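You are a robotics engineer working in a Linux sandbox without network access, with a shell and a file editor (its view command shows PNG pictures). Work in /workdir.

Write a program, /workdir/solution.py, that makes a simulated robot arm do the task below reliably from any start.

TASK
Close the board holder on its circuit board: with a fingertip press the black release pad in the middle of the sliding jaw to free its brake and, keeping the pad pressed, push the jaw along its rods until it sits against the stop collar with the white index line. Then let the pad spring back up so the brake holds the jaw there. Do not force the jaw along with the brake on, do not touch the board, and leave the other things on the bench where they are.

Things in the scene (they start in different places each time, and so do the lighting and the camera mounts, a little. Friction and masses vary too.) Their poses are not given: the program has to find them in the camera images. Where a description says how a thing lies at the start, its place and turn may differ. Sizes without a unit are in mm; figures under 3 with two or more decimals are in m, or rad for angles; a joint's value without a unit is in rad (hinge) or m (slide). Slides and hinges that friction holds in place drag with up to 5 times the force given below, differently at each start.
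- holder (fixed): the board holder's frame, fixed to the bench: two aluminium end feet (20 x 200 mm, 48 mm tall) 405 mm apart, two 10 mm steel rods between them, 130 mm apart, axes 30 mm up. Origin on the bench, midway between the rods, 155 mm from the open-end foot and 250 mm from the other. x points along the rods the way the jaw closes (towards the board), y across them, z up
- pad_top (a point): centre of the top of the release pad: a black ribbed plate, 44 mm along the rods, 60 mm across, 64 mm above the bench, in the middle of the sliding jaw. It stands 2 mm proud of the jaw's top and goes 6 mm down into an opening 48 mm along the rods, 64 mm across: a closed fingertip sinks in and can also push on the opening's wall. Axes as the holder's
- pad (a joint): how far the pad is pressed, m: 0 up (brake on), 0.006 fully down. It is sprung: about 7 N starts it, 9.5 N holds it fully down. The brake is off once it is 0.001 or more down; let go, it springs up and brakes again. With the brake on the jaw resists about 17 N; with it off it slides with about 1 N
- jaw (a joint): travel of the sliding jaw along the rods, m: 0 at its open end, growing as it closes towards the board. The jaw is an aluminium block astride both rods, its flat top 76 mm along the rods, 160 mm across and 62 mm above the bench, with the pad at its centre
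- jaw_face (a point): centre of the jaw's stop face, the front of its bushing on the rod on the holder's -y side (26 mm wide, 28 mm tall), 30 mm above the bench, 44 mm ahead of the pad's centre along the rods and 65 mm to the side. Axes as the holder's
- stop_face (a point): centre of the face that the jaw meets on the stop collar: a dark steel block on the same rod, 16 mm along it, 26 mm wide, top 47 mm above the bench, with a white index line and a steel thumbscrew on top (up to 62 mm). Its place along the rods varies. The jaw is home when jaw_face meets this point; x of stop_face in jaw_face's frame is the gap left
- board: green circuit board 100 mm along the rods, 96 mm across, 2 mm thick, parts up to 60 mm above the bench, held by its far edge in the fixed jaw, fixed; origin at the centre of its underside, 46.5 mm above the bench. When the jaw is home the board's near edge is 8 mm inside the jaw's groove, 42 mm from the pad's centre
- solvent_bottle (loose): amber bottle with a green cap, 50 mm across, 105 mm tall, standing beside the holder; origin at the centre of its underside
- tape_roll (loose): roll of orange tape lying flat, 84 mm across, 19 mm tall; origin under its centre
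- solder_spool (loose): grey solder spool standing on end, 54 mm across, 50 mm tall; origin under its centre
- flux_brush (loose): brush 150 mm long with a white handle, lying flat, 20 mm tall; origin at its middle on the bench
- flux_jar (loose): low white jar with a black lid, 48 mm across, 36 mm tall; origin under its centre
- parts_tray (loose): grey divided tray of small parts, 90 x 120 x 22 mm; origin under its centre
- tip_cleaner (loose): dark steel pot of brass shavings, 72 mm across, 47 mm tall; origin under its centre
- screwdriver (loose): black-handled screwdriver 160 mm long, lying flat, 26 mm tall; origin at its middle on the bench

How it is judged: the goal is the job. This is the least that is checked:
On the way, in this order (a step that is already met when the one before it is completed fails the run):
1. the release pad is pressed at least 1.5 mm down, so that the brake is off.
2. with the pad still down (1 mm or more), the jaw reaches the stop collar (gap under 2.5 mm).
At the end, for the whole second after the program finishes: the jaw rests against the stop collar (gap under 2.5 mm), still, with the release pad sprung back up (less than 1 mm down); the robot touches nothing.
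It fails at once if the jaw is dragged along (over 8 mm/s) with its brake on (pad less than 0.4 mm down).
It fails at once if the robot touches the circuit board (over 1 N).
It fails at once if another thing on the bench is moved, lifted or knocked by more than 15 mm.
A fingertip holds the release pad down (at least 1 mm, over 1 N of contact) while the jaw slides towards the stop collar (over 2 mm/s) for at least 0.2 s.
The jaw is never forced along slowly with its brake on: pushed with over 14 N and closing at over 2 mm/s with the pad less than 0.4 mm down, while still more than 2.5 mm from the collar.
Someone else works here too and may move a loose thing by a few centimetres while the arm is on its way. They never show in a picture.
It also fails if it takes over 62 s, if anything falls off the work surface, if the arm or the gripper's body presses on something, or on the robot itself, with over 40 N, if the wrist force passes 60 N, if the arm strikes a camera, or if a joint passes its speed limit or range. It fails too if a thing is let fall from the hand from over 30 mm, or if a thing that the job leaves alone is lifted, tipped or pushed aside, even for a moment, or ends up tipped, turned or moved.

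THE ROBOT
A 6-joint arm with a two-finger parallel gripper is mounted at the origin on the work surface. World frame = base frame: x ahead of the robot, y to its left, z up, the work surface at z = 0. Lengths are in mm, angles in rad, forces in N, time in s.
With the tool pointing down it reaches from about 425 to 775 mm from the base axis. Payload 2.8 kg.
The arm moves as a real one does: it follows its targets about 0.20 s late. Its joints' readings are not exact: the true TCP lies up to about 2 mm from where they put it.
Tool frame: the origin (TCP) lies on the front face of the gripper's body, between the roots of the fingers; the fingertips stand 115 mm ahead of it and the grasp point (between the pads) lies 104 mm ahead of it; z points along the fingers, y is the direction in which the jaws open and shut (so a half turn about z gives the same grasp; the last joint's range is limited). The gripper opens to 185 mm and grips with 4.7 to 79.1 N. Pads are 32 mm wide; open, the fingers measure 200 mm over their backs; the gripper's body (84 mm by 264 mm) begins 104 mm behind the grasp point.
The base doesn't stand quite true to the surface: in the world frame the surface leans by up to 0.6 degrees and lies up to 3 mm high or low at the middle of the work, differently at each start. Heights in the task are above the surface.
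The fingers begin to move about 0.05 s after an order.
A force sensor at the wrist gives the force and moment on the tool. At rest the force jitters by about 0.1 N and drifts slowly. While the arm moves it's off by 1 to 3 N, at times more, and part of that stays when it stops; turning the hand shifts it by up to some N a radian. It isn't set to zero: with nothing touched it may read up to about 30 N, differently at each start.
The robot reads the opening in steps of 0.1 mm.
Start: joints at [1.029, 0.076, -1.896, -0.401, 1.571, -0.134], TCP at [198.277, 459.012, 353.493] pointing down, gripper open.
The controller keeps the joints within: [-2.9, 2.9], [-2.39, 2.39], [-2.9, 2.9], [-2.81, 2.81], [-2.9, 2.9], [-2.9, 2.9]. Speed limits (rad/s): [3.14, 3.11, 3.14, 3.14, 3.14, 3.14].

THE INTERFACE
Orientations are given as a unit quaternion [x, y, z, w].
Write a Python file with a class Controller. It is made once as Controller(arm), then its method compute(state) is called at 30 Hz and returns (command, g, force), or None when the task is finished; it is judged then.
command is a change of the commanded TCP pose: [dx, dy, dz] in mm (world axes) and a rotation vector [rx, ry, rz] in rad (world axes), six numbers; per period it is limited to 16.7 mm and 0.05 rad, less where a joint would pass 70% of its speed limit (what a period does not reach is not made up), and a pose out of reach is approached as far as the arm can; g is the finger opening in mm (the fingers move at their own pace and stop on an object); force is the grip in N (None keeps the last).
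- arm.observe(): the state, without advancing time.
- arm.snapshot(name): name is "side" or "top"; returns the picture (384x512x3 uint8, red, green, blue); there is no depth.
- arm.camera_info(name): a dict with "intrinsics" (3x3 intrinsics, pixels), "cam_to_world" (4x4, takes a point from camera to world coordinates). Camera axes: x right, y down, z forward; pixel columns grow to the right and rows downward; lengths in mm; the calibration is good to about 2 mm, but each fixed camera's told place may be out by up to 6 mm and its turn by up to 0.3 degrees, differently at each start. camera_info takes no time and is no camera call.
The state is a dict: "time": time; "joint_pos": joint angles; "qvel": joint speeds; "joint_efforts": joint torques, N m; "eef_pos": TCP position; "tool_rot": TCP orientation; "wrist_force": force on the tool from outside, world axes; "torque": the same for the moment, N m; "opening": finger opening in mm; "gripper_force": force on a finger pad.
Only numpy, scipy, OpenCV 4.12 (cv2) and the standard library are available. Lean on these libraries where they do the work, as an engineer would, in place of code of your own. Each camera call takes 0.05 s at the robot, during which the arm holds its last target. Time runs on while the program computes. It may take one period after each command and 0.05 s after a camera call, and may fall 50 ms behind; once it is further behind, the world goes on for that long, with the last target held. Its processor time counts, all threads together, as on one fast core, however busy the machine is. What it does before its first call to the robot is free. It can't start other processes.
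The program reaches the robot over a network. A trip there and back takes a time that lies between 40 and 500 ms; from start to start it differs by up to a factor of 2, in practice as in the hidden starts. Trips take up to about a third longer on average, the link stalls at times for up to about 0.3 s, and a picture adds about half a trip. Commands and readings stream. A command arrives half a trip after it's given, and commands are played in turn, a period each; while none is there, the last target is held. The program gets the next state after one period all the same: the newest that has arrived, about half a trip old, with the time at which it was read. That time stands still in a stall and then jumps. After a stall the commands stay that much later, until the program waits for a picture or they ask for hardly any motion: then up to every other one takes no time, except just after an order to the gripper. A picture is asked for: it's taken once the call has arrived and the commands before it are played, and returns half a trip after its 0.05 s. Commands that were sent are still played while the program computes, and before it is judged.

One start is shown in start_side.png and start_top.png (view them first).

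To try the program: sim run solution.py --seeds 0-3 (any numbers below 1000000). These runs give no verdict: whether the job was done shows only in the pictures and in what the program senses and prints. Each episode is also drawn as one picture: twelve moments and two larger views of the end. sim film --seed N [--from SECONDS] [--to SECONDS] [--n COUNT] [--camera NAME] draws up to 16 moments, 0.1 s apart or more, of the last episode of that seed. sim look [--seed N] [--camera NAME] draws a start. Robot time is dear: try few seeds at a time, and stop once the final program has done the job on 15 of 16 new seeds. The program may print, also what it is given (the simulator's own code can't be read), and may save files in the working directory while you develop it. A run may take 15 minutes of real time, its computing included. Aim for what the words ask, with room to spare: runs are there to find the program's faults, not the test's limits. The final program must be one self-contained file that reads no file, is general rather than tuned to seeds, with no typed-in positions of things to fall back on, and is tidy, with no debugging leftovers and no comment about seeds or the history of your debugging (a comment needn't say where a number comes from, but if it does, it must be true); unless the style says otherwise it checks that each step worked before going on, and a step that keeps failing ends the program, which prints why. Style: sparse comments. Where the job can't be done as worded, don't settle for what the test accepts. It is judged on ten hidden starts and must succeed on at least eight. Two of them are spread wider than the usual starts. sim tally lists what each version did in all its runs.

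View /workdir/start_side.png

View /workdir/start_top.png

```bash
cd /workdir; ls -la; sim --help; sim run --help; sim look --help; sim film --help; nproc; python3 -c "import cv2,scipy;print(cv2.__version__)"
```

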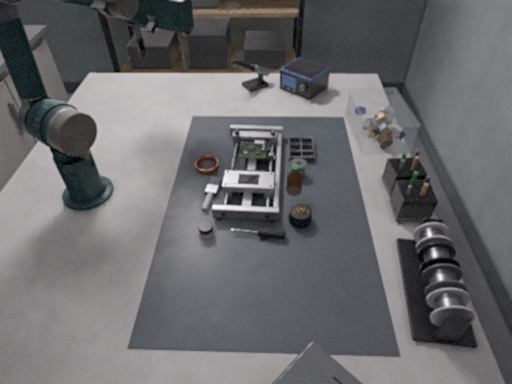

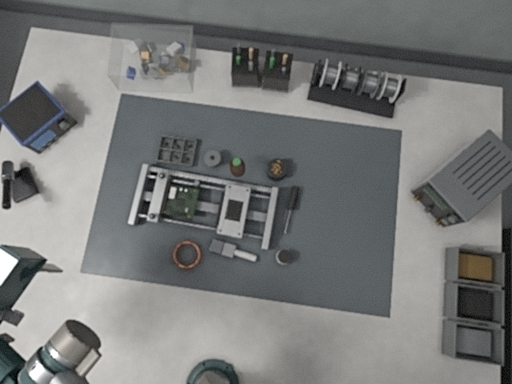

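```text
total 540
drwxr-xr-x  3 agent agent   4096 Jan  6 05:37 .
drwxr-xr-x 23 root  root    4096 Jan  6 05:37 ..
drwxr-xr-x  2 agent agent   4096 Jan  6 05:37 pics
-rw-r--r--  1 agent agent 264627 Jan  1  1970 start_side.png
-rw-r--r--  1 agent agent 273430 Jan  1  1970 start_top.png
usage: sim [-h] {run,look,film,tally} ...

positional arguments:
  {run,look,film,tally}

options:
  -h, --help            show this help message and exit
usage: sim run [-h] [--seeds SEEDS] [--film] program

positional arguments:
  program

options:
  -h, --help     show this help message and exit
  --seeds SEEDS
  --film
usage: sim look [-h] [--seed SEED] [--camera CAMERA]

options:
  -h, --help       show this help message and exit
  --seed SEED
  --camera CAMERA
usage: sim film [-h] [--seed SEED] [--from START] [--to STOP] [--n N]
                [--camera CAMERA]

options:
  -h, --help       show this help message and exit
  --seed SEED
  --from START
  --to STOP
  --n N
  --camera CAMERA
4
4.12.0
```

```bash
cd /workdir; for s in 0 1 2; do sim look --seed $s; done; sim look --seed 3 --camera top; ls -la pics; sim tally
python3 -c "
import cv2
a=cv2.imread('start_top.png')[130:290,110:330];b=cv2.imread('start_side.png')[100:260,150:370]
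cv2.imwrite('z.png',np:=cv2.vconcat([cv2.resize(x,None,fx=5,fy=5,interpolation=cv2.INTER_CUBIC) for x in (a,b)]))"
```

View /workdir/z.png

```text
picture: /workdir/pics/look_1.png
picture: /workdir/pics/look_2.png
picture: /workdir/pics/look_3.png
picture: /workdir/pics/look_4.png
total 1076
drwxr-xr-x 2 agent agent   4096 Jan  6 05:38 .
drwxr-xr-x 3 agent agent   4096 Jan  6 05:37 ..
-rw-r--r-- 1 agent agent 278151 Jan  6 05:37 look_1.png
-rw-r--r-- 1 agent agent 264033 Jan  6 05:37 look_2.png
-rw-r--r-- 1 agent agent 276026 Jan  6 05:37 look_3.png
-rw-r--r-- 1 agent agent 266550 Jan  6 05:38 look_4.png
no runs yet
```

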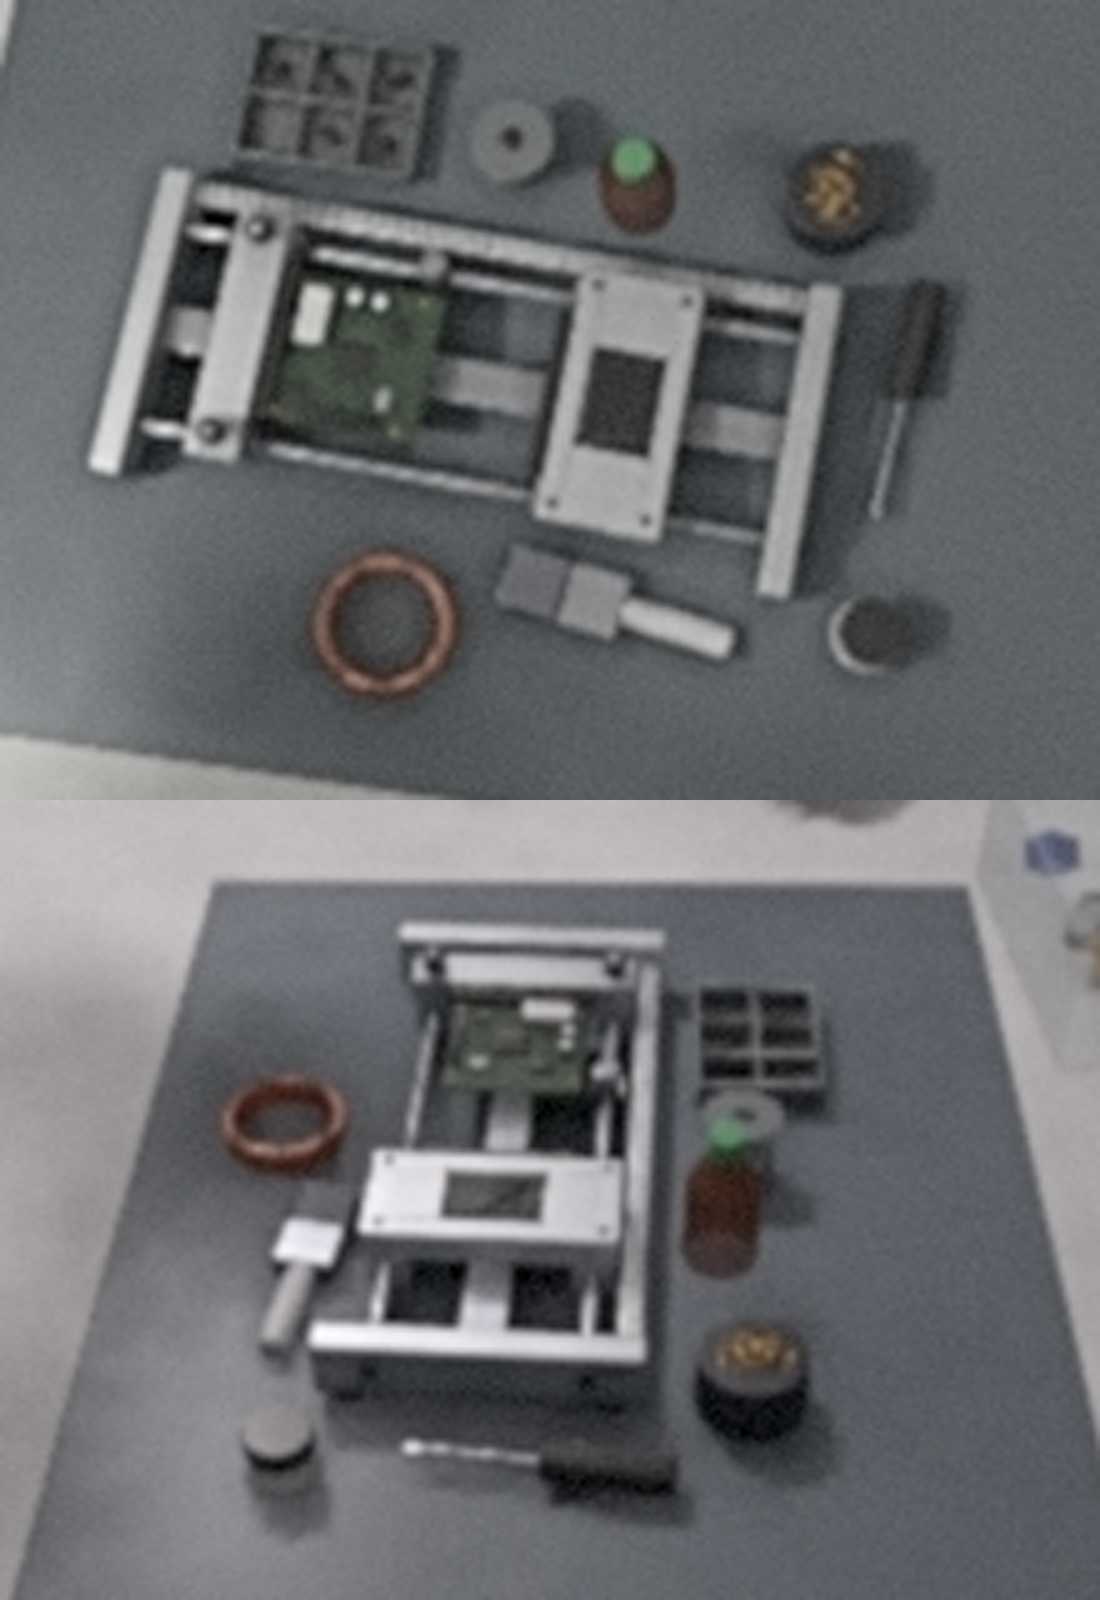

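```bash
cd /workdir; mkdir -p data; cat > cap.py <<'E'
import numpy as np, pickle, time, os
class Controller:
    def __init__(s, arm): s.arm=arm
    def compute(s, st):
        d={'st':st}
        for n in ('top','side'):
            d[n]=[s.arm.snapshot(n) for _ in range(2)]; d[n+'_i']=s.arm.camera_info(n)
        print(st, s.arm.observe()['time'], d['top_i'], d['side_i'])
        k=len(os.listdir('/workdir/data'))
        pickle.dump(d,open('/workdir/data/%d_%d.pkl'%(k,os.getpid()),'wb'))
        return None
E
sim run cap.py --seeds 0-7 | cut -c1-400 | head -90; ls data pics
```

```text
seed 0: ran (2.89 s)
  peaks (forces smoothed over 0.04 s; joint_speed as a share of its limit): {'wrist_N': 0.03, 'joint_speed': 0.0}
  printed:
    {'time': 0.0, 'joint_pos': array([ 1.02899078,  0.07674536, -1.89643794, -0.40047025,  1.57080216,
           -0.13402798]), 'qvel': array([ 4.60418963e-04, -3.14050271e-04, -8.13543204e-04, -1.84457316e-04,
           -8.59503877e-04, -6.65473446e-05]), 'joint_efforts': array([-2.92291276e-02, -2.78441777e+01,  1.80495663e+01, -5.41063703e+00,
           -8.98353453e-03,  4.47876012e-03]), 'eef_pos': array([198.14318248, 458.78091278, 352.71870047]), 'tool_rot': array([ 8.35634137e-01,  5.49285601e-01, -8.65258823e-04,  4.12046848e-04]), 'wrist_force': array([  7.88680156,  15.38126328, -25.77782969]), 'torque': array([ 0.36740662, -0.46309389, -0.16295086]), 'gripper_force': 0.0, 'opening': 184.62800000000001} 1.4833 {'intrinsics': arr
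           [  0.        , 377.77712012, 193.91161485],
           [  0.        ,   0.        ,   1.        ]]), 'cam_to_world': array([[-7.29211680e-03, -9.82188555e-01,  1.87756406e-01,
             3.58043312e+02],
           [-9.99966086e-01,  7.88109788e-03,  2.39062227e-03,
            -6.73440459e+01],
           [-3.82776844e-03, -1.87732605e-01, -9.82212715e-01,
             1.19200679e+03],
           [ 0.00000000e+00,  0.00000000e+00,  0.00000000e+00,
             1.00000000e+00]])} {'intrinsics': array([[384.10433666,   0.        , 255.36989971],
           [  0.        , 384.10433666, 191.73894885],
           [  0.        ,   0.        ,   1.        ]]), 'cam_to_world': array([[ 9.99878601e-01,  1.42081073e-02, -6.39636618e-03,
             5.80674750e+02],
           [ 1.44121492e-02, -6.87291426e-01,  7.26238793e-01,
            -8.87956503e+02],
           [ 5.92231107e-03, -7.26242814e-01, -6.87412759e-01,
             8.51269701e+02],
           [ 0.00000000e+00,  0.00000000e+00,  0.00000000e+00,
             1.00000000e+00]])}
seed 1: ran (3.05 s)
  peaks (forces smoothed over 0.04 s; joint_speed as a share of its limit): {'wrist_N': 0.15, 'joint_speed': 0.0}
  printed:
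    {'time': 0.0, 'joint_pos': array([ 1.02900899,  0.07675209, -1.89644958, -0.40048299,  1.57080773,
           -0.13399358]), 'qvel': array([-5.23739280e-05,  3.09481363e-04, -7.55860971e-04, -8.55326647e-04,
            1.04441679e-03,  1.02127681e-03]), 'joint_efforts': array([-1.63675316e-01, -2.75598852e+01,  2.38025481e+01, -5.42422024e+00,
           -3.25133593e-03,  1.04864270e-02]), 'eef_pos': array([198.13379523, 458.7845776 , 352.71262572]), 'tool_rot': array([ 8.35638585e-01,  5.49278829e-01, -8.68994481e-04,  4.10779712e-04]), 'wrist_force': array([  2.35208733, -14.5045319 ,  -6.64287538]), 'torque': array([-0.15026712,  0.06483749, -0.18130943]), 'gripper_force': 0.0, 'opening': 184.62800000000001} 1.5833 {'intrinsics': arr
           [  0.        , 377.77712012, 193.91161485],
           [  0.        ,   0.        ,   1.        ]]), 'cam_to_world': array([[-1.98372238e-02, -9.81985770e-01,  1.87910700e-01,
             3.50365307e+02],
           [-9.99795357e-01,  2.02291023e-02,  1.67772834e-04,
            -4.94726630e+01],
           [-3.96601530e-03, -1.87868917e-01, -9.82186103e-01,
             1.21210834e+03],
           [ 0.00000000e+00,  0.00000000e+00,  0.00000000e+00,
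             1.00000000e+00]])} {'intrinsics': array([[384.10433666,   0.        , 255.36989971],
           [  0.        , 384.10433666, 191.73894885],
           [  0.        ,   0.        ,   1.        ]]), 'cam_to_world': array([[ 9.99528916e-01, -2.77867632e-02, -1.30323412e-02,
             5.87282114e+02],
           [-1.01648978e-02, -7.00379239e-01,  7.13698533e-01,
            -8.68400781e+02],
           [-2.89589533e-02, -7.13229849e-01, -7.00331751e-01,
             8.67812692e+02],
           [ 0.00000000e+00,  0.00000000e+00,  0.00000000e+00,
             1.00000000e+00]])}
seed 2: ran (2.57 s)
  peaks (forces smoothed over 0.04 s; joint_speed as a share of its limit): {'wrist_N': 0.03, 'joint_speed': 0.0}
  printed:
    {'time': 0.0, 'joint_pos': array([ 1.02901984,  0.07676262, -1.89644732, -0.40047094,  1.57079114,
           -0.13398318]), 'qvel': array([-0.00051366, -0.00054188,  0.00045334,  0.00015177,  0.00026919,
           -0.00117281]), 'joint_efforts': array([ 3.49887606e-03, -2.07286675e+01,  1.80337667e+01, -5.40749953e+00,
           -6.25029468e-03, -8.13167863e-03]), 'eef_pos': array([198.13093505, 458.78494889, 352.70591233]), 'tool_rot': array([ 8.35638450e-01,  5.49279017e-01, -8.74560023e-04,  4.22662494e-04]), 'wrist_force': array([ -0.58768358,  -5.6577531 , -22.07955575]), 'torque': array([ 0.20852812,  0.29306096, -0.07931196]), 'gripper_force': 0.0, 'opening': 184.62800000000001} 1.1917 {'intrinsics': arr
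           [  0.        , 377.77712012, 193.91161485],
           [  0.        ,   0.        ,   1.        ]]), 'cam_to_world': array([[ 1.43178254e-02, -9.81043040e-01,  1.93260324e-01,
             3.49623060e+02],
           [-9.99677449e-01, -1.80994390e-02, -1.78159772e-02,
            -4.16129755e+01],
           [ 2.09761439e-02, -1.92942902e-01, -9.80985748e-01,
             1.21485836e+03],
           [ 0.00000000e+00,  0.00000000e+00,  0.00000000e+00,
             1.00000000e+00]])} {'intrinsics': array([[384.10433666,   0.        , 255.36989971],
           [  0.        , 384.10433666, 191.73894885],
           [  0.        ,   0.        ,   1.        ]]), 'cam_to_world': array([[ 9.99918608e-01,  9.08937625e-03,  8.95322503e-03,
             5.74811822e+02],
           [ 2.13708835e-04, -7.13584861e-01,  7.00568770e-01,
            -8.71093215e+02],
           [ 1.27566190e-02, -7.00509836e-01, -7.13528723e-01,
             8.83170488e+02],
           [ 0.00000000e+00,  0.00000000e+00,  0.00000000e+00,
             1.00000000e+00]])}
seed 3: ran (2.61 s)
  peaks (forces smoothed over 0.04 s; joint_speed as a share of its limit): {'wrist_N': 0.02, 'joint_speed': 0.0}
  printed:
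    {'time': 0.0, 'joint_pos': array([ 1.02900006,  0.07675773, -1.89645957, -0.40047283,  1.57081803,
           -0.13400064]), 'qvel': array([-5.63756765e-04,  5.27768973e-04, -9.77892871e-05,  9.35795552e-04,
           -4.73483526e-04, -7.32630145e-04]), 'joint_efforts': array([ 1.85162998e-01, -2.79865618e+01,  1.80246647e+01, -5.39341465e+00,
            1.54190998e-02, -1.48818592e-03]), 'eef_pos': array([198.13442328, 458.78033522, 352.70301035]), 'tool_rot': array([ 8.35639091e-01,  5.49278036e-01, -8.82849351e-04,  4.11707378e-04]), 'wrist_force': array([ 7.21173898, -0.11971244,  0.49629928]), 'torque': array([-0.00534572, -0.09337559, -0.04386309]), 'gripper_force': 0.0, 'opening': 184.62800000000001} 1.225 {'intrinsics': array([
           [  0.        , 377.77712012, 193.91161485],
           [  0.        ,   0.        ,   1.        ]]), 'cam_to_world': array([[ 2.32044673e-02, -9.84927646e-01,  1.71403282e-01,
             3.52737704e+02],
           [-9.99689120e-01, -2.12954941e-02,  1.29678536e-02,
            -5.34753612e+01],
           [-9.12227999e-03, -1.71650908e-01, -9.85115602e-01,
             1.21223560e+03],
           [ 0.00000000e+00,  0.00000000e+00,  0.00000000e+00,
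data:
0_1101.pkl
1_1099.pkl
2_1097.pkl
3_1098.pkl
4_1858.pkl
5_1852.pkl
6_1849.pkl
7_1855.pkl

pics:
look_1.png
look_2.png
look_3.png
look_4.png
```

```bash
cd /workdir; cat > rect.py <<'E'
import numpy as np,cv2,pickle,glob
def rect(im,info,z,x0=250,x1=900,y0=-400,y1=400,s=1.25):
    K=np.array(info['intrinsics']);T=np.linalg.inv(info['cam_to_world'])
    A=np.array([[0,-s,x1],[-s,0,y1],[0,0,z],[0,0,1.]])
    H=K@T[:3]@A
    return cv2.warpPerspective(im,H,(int((y1-y0)/s),int((x1-x0)/s)),flags=cv2.INTER_CUBIC|cv2.WARP_INVERSE_MAP)
if __name__=='__main__':
    o=[]
    for f in sorted(glob.glob('data/*.pkl')):
        d=pickle.load(open(f,'rb'))
        o.append(rect(np.mean(d['top'],0).astype(np.uint8),d['top_i'],62,s=1.6)[...,::-1])
    cv2.imwrite('z.png',cv2.vconcat([cv2.hconcat(o[:4]),cv2.hconcat(o[4:8])]))
    print(d['top_i'])
E
python3 rect.py
```

View /workdir/z.png

```text
{'intrinsics': array([[377.77712012,   0.        , 251.84110098],
       [  0.        , 377.77712012, 193.91161485],
       [  0.        ,   0.        ,   1.        ]]), 'cam_to_world': array([[ 1.26240369e-02, -9.86201377e-01,  1.65068098e-01,
         3.86046094e+02],
       [-9.99918838e-01, -1.27343958e-02,  3.89739795e-04,
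        -6.63890632e+01],
       [ 1.71768058e-03, -1.65059621e-01, -9.86282095e-01,
         1.20757554e+03],
       [ 0.00000000e+00,  0.00000000e+00,  0.00000000e+00,
         1.00000000e+00]])}
```

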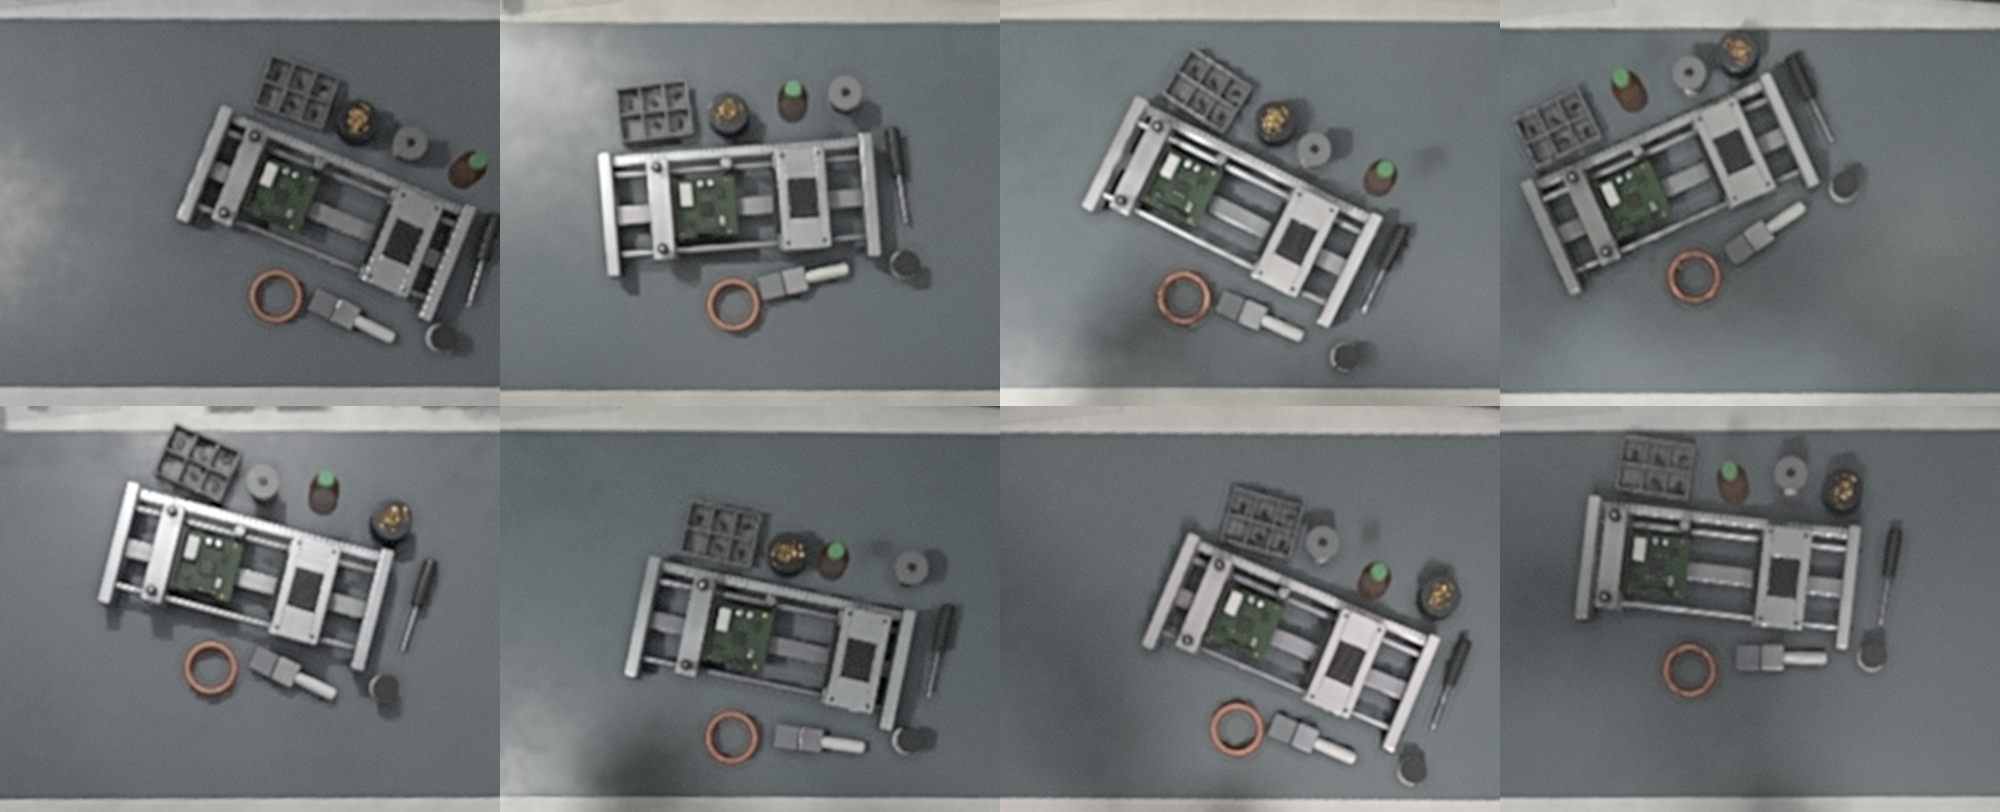

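```bash
cd /workdir; cat > vision.py <<'E'
import cv2
import numpy as np
from scipy.ndimage import gaussian_filter1d, map_coordinates
from scipy.optimize import minimize
from scipy.spatial.transform import Rotation

# Holder geometry, mm; sizes are (along the rods, across them).
JAW_SIZE, JAW_Z = (76.0, 160.0), 62.0
PAD_SIZE, PAD_Z = (44.0, 60.0), 64.0
OPENING_SIZE = (48.0, 64.0)
FOOT_SIZE, FOOT_Z, FOOT_SPAN = (20.0, 200.0), 48.0, 405.0
BOARD_SIZE, BOARD_Z = (100.0, 96.0), 48.5
HOME_PAD_TO_BOARD = 42.0


class Failure(Exception):
    pass


def axes(yaw):
    """Unit vectors along and across the rods, as rows."""
    c, s = np.cos(yaw), np.sin(yaw)
    return np.array([[c, s], [-s, c]])


class View:
    """A picture with its calibration, sampled on horizontal planes."""

    def __init__(self, image, info):
        rgb = image.astype(np.float32)
        self.grey = np.log(rgb.mean(axis=2) + 10.0)
        self.green = (rgb[..., 1] - 0.5 * (rgb[..., 0] + rgb[..., 2])) / (rgb.mean(axis=2) + 20.0)
        self.projection = np.asarray(info["intrinsics"]) @ np.linalg.inv(info["cam_to_world"])[:3]

    def homography(self, z):
        return self.projection @ np.array([[1, 0, 0], [0, 1, 0], [0, 0, z], [0, 0, 1.0]])

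    def sample(self, layer, xy, z):
        uv = cv2.perspectiveTransform(xy.reshape(-1, 1, 2), self.homography(z))[:, 0]
        return map_coordinates(layer, uv[:, ::-1].T, order=1, mode="nearest")

    def rectify(self, layer, origin, yaw, z, along, across, step):
        """Plan view: columns span `along`, rows span `across`, in the frame (origin, yaw)."""
        frame = axes(yaw)
        grid = np.eye(3)
        grid[:2, :2] = frame.T * step
        grid[:2, 2] = origin + np.array([along[0], across[0]]) @ frame
        size = [int(round((hi - lo) / step)) + 1 for lo, hi in (along, across)]
        return cv2.warpPerspective(layer, self.homography(z) @ grid, size,
                                   flags=cv2.INTER_LINEAR | cv2.WARP_INVERSE_MAP,
                                   borderMode=cv2.BORDER_REPLICATE)

    def contrast(self, layer, centre, yaw, size, z):
        """Mean of `layer` just inside a rectangle's outline less that just outside it."""
        t = np.linspace(-0.42, 0.42, 24)[:, None]
        inner, outer = [], []
        frame = axes(yaw)
        for k in (0, 1):
            for side in (-1, 1):
                normal = side * frame[k]
                edge = centre + normal * size[k] / 2 + t * size[1 - k] * frame[1 - k]
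                inner.append(edge - 2.5 * normal)
                outer.append(edge + 2.5 * normal)
        step = self.sample(layer, np.array(inner), z) - self.sample(layer, np.array(outer), z)
        return np.average(step, weights=np.repeat([size[1], size[0]], 2 * len(t)))


def board_candidates(view):
    """Centres of green patches about the size of the board, largest first."""
    step, xs, ys = 3.0, (150.0, 1000.0), (-650.0, 650.0)
    plan = cv2.GaussianBlur(view.rectify(view.green, np.zeros(2), 0.0, BOARD_Z, xs, ys, step), (0, 0), 1.2)
    mask = (plan > np.median(plan) + 0.08).astype(np.uint8)
    mask = cv2.morphologyEx(mask, cv2.MORPH_CLOSE, np.ones((5, 5), np.uint8))
    found = []
    for contour in cv2.findContours(mask, cv2.RETR_EXTERNAL, cv2.CHAIN_APPROX_SIMPLE)[0]:
        share = cv2.contourArea(cv2.convexHull(contour)) * step ** 2 / np.prod(BOARD_SIZE)
        if 0.35 < share < 1.8:
            found.append((share, np.array(cv2.minAreaRect(contour)[0]) * step + [xs[0], ys[0]]))
    return [centre for _, centre in sorted(found, key=lambda f: -f[0])]


def match_jaw(view, board, yaws):
    """Best (score, pad centre, yaw) for a jaw that faces the board along one of `yaws`."""
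    step, along, across = 2.0, (-400.0, -30.0), (-96.0, 96.0)
    half = np.array(JAW_SIZE) / 2 - 2.0
    x, y = np.meshgrid(*(np.arange(-h, h + 1, step) for h in half))
    template = ((abs(x) > PAD_SIZE[0] / 2) | (abs(y) > PAD_SIZE[1] / 2)).astype(np.float32)
    best = (-1.0, None, None)
    for yaw in yaws:
        strip = view.rectify(view.grey, board, yaw, JAW_Z, along, across, step)
        _, score, _, at = cv2.minMaxLoc(cv2.matchTemplate(strip, template, cv2.TM_CCOEFF_NORMED))
        if score > best[0]:
            offset = np.array(at) * step + half + [along[0], across[0]]
            best = (score, board + offset @ axes(yaw), yaw)
    return best


def polish(score, start, steps):
    """Local maximum of `score`."""
    simplex = np.vstack([start, start + np.diag(steps)])
    return minimize(lambda p: -score(p), start, method="Nelder-Mead",
                    options=dict(initial_simplex=simplex, xatol=0.01, fatol=1e-4, maxfev=200)).x


def refine_pad(view, pad, yaw):
    size = np.add(PAD_SIZE, OPENING_SIZE) / 2
    return polish(lambda p: -view.contrast(view.grey, p, yaw, size, JAW_Z), pad, [1.5, 1.5])


def refine_yaw(view, pad, yaw):
    """Direction of the rods, from the outlines of the jaw and of both end feet."""
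    def score(p):
        turned = yaw + np.radians(p[0])
        feet = [pad + s * axes(turned)[0] for s in (p[1], p[1] + FOOT_SPAN)]
        return (view.contrast(view.grey, pad, turned, JAW_SIZE, JAW_Z)
                + sum(view.contrast(view.grey, foot, turned, FOOT_SIZE, FOOT_Z) for foot in feet))

    turn = max(np.arange(-5.0, 5.1, 0.5),
               key=lambda d: view.contrast(view.grey, pad, yaw + np.radians(d), JAW_SIZE, JAW_Z))
    open_end = max(np.arange(-260.0, -44.0, 2.0), key=lambda s: score([turn, s]))
    return yaw + np.radians(polish(score, np.array([turn, open_end]), [0.7, 1.5])[0])


def board_edge(view, board, pad, yaw):
    """Distance along the rods from the pad's centre to the board's near edge."""
    step = 0.5
    near = (board - pad) @ axes(yaw)[0] - BOARD_SIZE[0] / 2
    along = (near - 25.0, near + 25.0)
    profile = view.rectify(view.green, pad, yaw, BOARD_Z, along, (-38.0, 38.0), step).mean(axis=0)
    return along[0] + step * np.argmax(gaussian_filter1d(profile, 4.0, order=1))


def locate_holder(view):
    """Pad centre, direction of closing, and the pad's centre when the jaw is home."""
    for board in board_candidates(view):
        score, pad, yaw = match_jaw(view, board, np.radians(np.arange(0.0, 360.0, 4.0)))
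        if score > 0.7:
            pad = refine_pad(view, pad, yaw)
            yaw = refine_yaw(view, pad, yaw)
            pad = refine_pad(view, pad, yaw)
            travel = board_edge(view, board, pad, yaw) - HOME_PAD_TO_BOARD
            return pad, yaw, pad + travel * axes(yaw)[0]
    return None
E
cat > tv.py <<'E'
from vision import *
import pickle,glob,time
o=[]
for f in sorted(glob.glob('data/*.pkl')):
    d=pickle.load(open(f,'rb'))
    for c,k in (('top',0),('top',1),('side',0)):
        t=time.process_time();v=View(d[c][k],d[c+'_i']);r=locate_holder(v);t=time.process_time()-t
        b=board_candidates(v)
        if r is None: print(f,c,None,len(b));continue
        pad,yaw,home=r
        print(f,c,pad.round(1),np.degrees(yaw).round(2),np.linalg.norm(home-pad).round(1),len(b),((b[0]-home)@axes(yaw).T).round(1),round(match_jaw(v,b[0],np.radians(np.arange(0,360,4)))[0],2),round(match_jaw(v,b[0],yaw+np.radians(np.arange(40,320,4)))[0],2),round(t,2))
        if (c,k)==('top',0):
            im=v.rectify(np.mean(d[c],0).astype(np.uint8),pad,yaw,55,(-160,400),(-120,120),.6)[...,::-1].copy()
            P=lambda x,y:(int((x+160)/.6),int((y+120)/.6))
            g=np.linalg.norm(home-pad)
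            cv2.rectangle(im,P(-38,-80),P(38,80),(0,0,255));cv2.line(im,P(g+42,-60),P(g+42,60),(0,0,255));cv2.line(im,P(-160,100),P(400,100),(0,255,255));cv2.line(im,P(-160,-100),P(400,-100),(0,255,255))
            o.append(im)
cv2.imwrite('z.png',cv2.hconcat([cv2.vconcat(o[:4]),cv2.vconcat(o[4:8])]))
E
python3 tv.py
```

View /workdir/z.png

```text
data/0_1101.pkl top [ 513.  -243.9] 67.49 114.9 1 [91.  -0.7] 0.96 0.56 0.1
data/0_1101.pkl top [ 512.9 -243.8] 67.18 115.2 1 [89.   2.2] 0.96 0.56 0.08
data/0_1101.pkl side None 0
data/1_1099.pkl top [584.1 -84.1] 94.5 63.1 1 [90.  0.] 0.96 0.62 0.09
data/1_1099.pkl top [584.2 -84.2] 94.58 62.7 1 [89.5  0.8] 0.96 0.62 0.09
data/1_1099.pkl side [585.9 -87.6] 94.77 55.5 1 [93.  -0.6] 0.92 0.71 0.09
data/2_1097.pkl top [513.4 -72.9] 64.36 109.9 1 [91.5 -6.8] 0.97 0.6 0.09
data/2_1097.pkl top [513.4 -72.9] 64.42 109.7 1 [92. -7.] 0.97 0.6 0.09
data/2_1097.pkl side None 0
data/3_1098.pkl top [657.7  27. ] 114.23 84.6 1 [89.5 -2. ] 0.96 0.58 0.08
data/3_1098.pkl top [657.8  26.9] 113.64 84.5 1 [90. -1.] 0.96 0.58 0.08
data/3_1098.pkl side [662.5   8.9] 114.22 79.9 1 [94.  -2.7] 0.91 0.67 0.09
data/4_1858.pkl top None 0
data/4_1858.pkl top None 0
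data/4_1858.pkl side [604.7 -83.5] 75.57 66.7 1 [88.5  8. ] 0.94 0.67 0.08
data/5_1852.pkl top [ 494.1 -172.6] 78.31 100.9 1 [90.  -3.1] 0.95 0.52 0.08
data/5_1852.pkl top [ 494.1 -172.6] 78.88 101.2 1 [90.  -2.6] 0.96 0.52 0.09
data/5_1852.pkl side None 0
data/6_1849.pkl top [ 488.7 -152.7] 67.01 84.4 1 [86. -1.] 0.97 0.5 0.08
data/6_1849.pkl top [ 488.8 -152.6] 67.0 84.0 1 [87.  -1.8] 0.96 0.49 0.08
data/6_1849.pkl side [ 489.4 -152.6] 67.49 77.9 1 [92. -4.] 0.94 0.61 0.09
data/7_1855.pkl top None 1
data/7_1855.pkl top [625.8 -52.9] 84.41 115.2 2 [514.3 472.5] 0.64 0.59 0.12
data/7_1855.pkl side [631. -46.] 83.14 104.4 1 [96.  -2.6] 0.94 0.59 0.08
Traceback (most recent call last):
  File "/workdir/tv.py", line 18, in <module>
    cv2.imwrite('z.png',cv2.hconcat([cv2.vconcat(o[:4]),cv2.vconcat(o[4:8])]))
                        ~~~~~~~~~~~^^^^^^^^^^^^^^^^^^^^^^^^^^^^^^^^^^^^^^^^^^
cv2.error: OpenCV(4.12.0) /io/opencv/modules/core/src/matrix_operations.cpp:64: error: (-215:Assertion failed) src[i].dims <= 2 && src[i].rows == src[0].rows && src[i].type() == src[0].type() in function 'hconcat'
```

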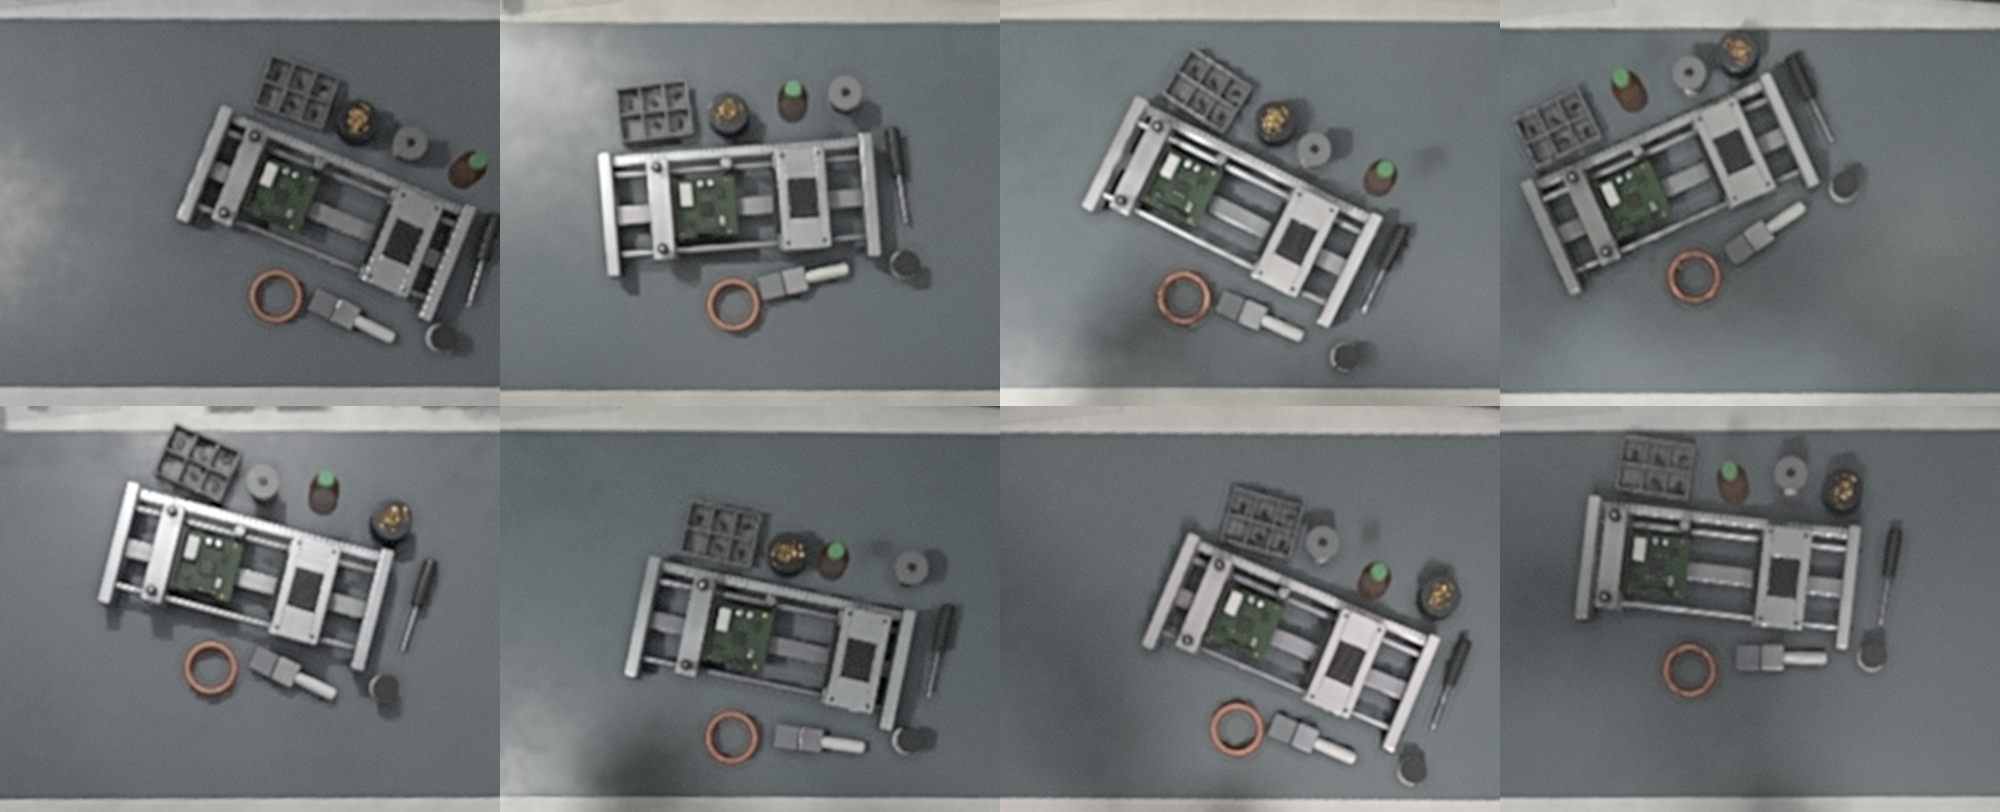

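```bash
cd /workdir; python3 - <<'E'
import re
s=open('vision.py').read()
a=s.index('def board_candidates');b=s.index('def polish')
s=s[:a]+'''def match_jaw(view, centre, radius):
    """Best (score, pad centre, yaw up to a half turn) within `radius` of `centre`."""
    step = 4.0
    half = np.array(JAW_SIZE) / 2 - 2.0
    x, y = np.meshgrid(*(np.arange(-h, h + 1, step) for h in half))
    template = ((abs(x) > PAD_SIZE[0] / 2) | (abs(y) > PAD_SIZE[1] / 2)).astype(np.float32)
    along, across = ((-radius - h, radius + h) for h in half)
    best = (-1.0, None, None)
    for yaw in np.radians(np.arange(0.0, 180.0, 5.0)):
        plan = view.rectify(view.grey, centre, yaw, JAW_Z, along, across, step)
        _, score, _, at = cv2.minMaxLoc(cv2.matchTemplate(plan, template, cv2.TM_CCOEFF_NORMED))
        if score > best[0]:
            best = (score, centre + (np.array(at) * step - radius) @ axes(yaw), yaw)
    return best


'''+s[b:]
a=s.index('def board_edge')
s=s[:a]+'''def find_board(view, pad, yaw):
    """(Greenness over its surroundings, distance from the pad to its near edge) of a board ahead."""
    step, along = 0.5, (25.0, 380.0)
    profile = view.rectify(view.green, pad, yaw, BOARD_Z, along, (-38.0, 38.0), step).mean(axis=0)
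    length = int(0.9 * BOARD_SIZE[0] / step)
    window = np.convolve(profile, np.ones(length) / length, "valid")
    start = np.argmax(window)
    lo = max(start - int(25.0 / step), 0)
    rise = gaussian_filter1d(profile, 4.0, order=1)[lo:start + int(15.0 / step)]
    return window[start] - np.median(profile), along[0] + step * (lo + np.argmax(rise))
'''
open('vision.py','w').write(s)
E
cat > tv.py <<'E'
from vision import *
import pickle,glob,time,sys
o=[]
for f in sorted(glob.glob('data/*.pkl')):
    d=pickle.load(open(f,'rb'))
    for c,k in (('top',0),('top',1),('side',0)):
        t=time.process_time();v=View(d[c][k],d[c+'_i'])
        sc,pad,yaw=match_jaw(v,np.array([600.,0]),500)
        g=[find_board(v,pad,yaw+a)[0] for a in (0,np.pi)]
        yaw+=np.pi*np.argmax(g)
        pad=refine_pad(v,pad,yaw);yaw=refine_yaw(v,pad,yaw);pad=refine_pad(v,pad,yaw);e=find_board(v,pad,yaw)[1]
        t=time.process_time()-t
        print(f,c,round(sc,2),pad.round(1),np.degrees(yaw).round(2),np.round(g,3),e-42,round(t,2))
        if (c,k)==('top',0):
            im=v.rectify(np.mean(d[c],0).astype(np.uint8),pad,yaw,55,(-160,400),(-120,120),.6)[...,::-1].copy()
            P=lambda x,y:(int((x+160)/.6),int((y+120)/.6))
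            cv2.rectangle(im,P(-38,-80),P(38,80),(0,0,255));cv2.line(im,P(e,-60),P(e,60),(0,0,255));cv2.line(im,P(-160,100),P(400,100),(0,255,255));cv2.line(im,P(-160,-100),P(400,-100),(0,255,255))
            o.append(im)
cv2.imwrite('z.png',cv2.hconcat([cv2.vconcat(o[:4]),cv2.vconcat(o[4:8])]))
E
python3 tv.py
```

View /workdir/z.png

```text
data/0_1101.pkl top 0.94 [ 513.1 -243.9] 67.46 [0.096 0.008] 115.0 0.11
data/0_1101.pkl top 0.94 [ 512.9 -243.8] 67.2 [0.098 0.008] 115.0 0.12
data/0_1101.pkl side 0.92 [ 512.5 -243.3] 68.52 [0.023 0.004] 115.5 0.11
data/1_1099.pkl top 0.95 [584.1 -84.2] 94.49 [0.088 0.001] 63.0 0.11
data/1_1099.pkl top 0.95 [584.2 -84.2] 94.6 [0.087 0.001] 62.5 0.11
data/1_1099.pkl side 0.9 [585.9 -87.6] 94.78 [0.085 0.001] 55.5 0.1
data/2_1097.pkl top 0.96 [513.4 -72.9] 64.37 [0.098 0.001] 110.0 0.1
data/2_1097.pkl top 0.96 [513.4 -72.9] 64.43 [0.098 0.001] 110.0 0.11
data/2_1097.pkl side 0.93 [506.4 -71.9] 63.55 [0.07  0.002] 105.5 0.11
data/3_1098.pkl top 0.96 [657.7  26.9] 113.62 [0.092 0.002] 84.5 0.11
data/3_1098.pkl top 0.96 [657.8  26.9] 113.62 [0.092 0.001] 84.5 0.11
data/3_1098.pkl side 0.9 [662.5   8.9] 114.24 [0.095 0.006] 79.5 0.11
data/4_1858.pkl top 0.95 [606.8 -87.7] 76.01 [0.07  0.001] 67.5 0.1
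data/4_1858.pkl top 0.95 [606.8 -87.7] 76.0 [0.071 0.001] 67.5 0.1
data/4_1858.pkl side 0.93 [604.7 -83.5] 75.57 [0.082 0.001] 67.0 0.1
data/5_1852.pkl top 0.95 [ 494.1 -172.6] 78.31 [0.093 0.001] 101.0 0.1
data/5_1852.pkl top 0.95 [ 494.1 -172.6] 78.88 [0.094 0.001] 101.5 0.1
data/5_1852.pkl side 0.92 [ 494.2 -173.8] 78.59 [0.039 0.004] 98.0 0.11
data/6_1849.pkl top 0.94 [ 488.8 -152.6] 67.01 [0.096 0.002] 84.5 0.11
data/6_1849.pkl top 0.94 [ 488.8 -152.6] 67.0 [0.095 0.003] 84.0 0.11
data/6_1849.pkl side 0.94 [ 489.4 -152.6] 67.5 [0.09  0.003] 78.0 0.1
data/7_1855.pkl top 0.93 [625.6 -52.9] 83.14 [0.078 0.001] 115.0 0.11
data/7_1855.pkl top 0.93 [625.8 -52.9] 83.71 [0.077 0.001] 115.5 0.11
data/7_1855.pkl side 0.94 [631. -46.] 83.18 [0.112 0.001] 104.0 0.11
```

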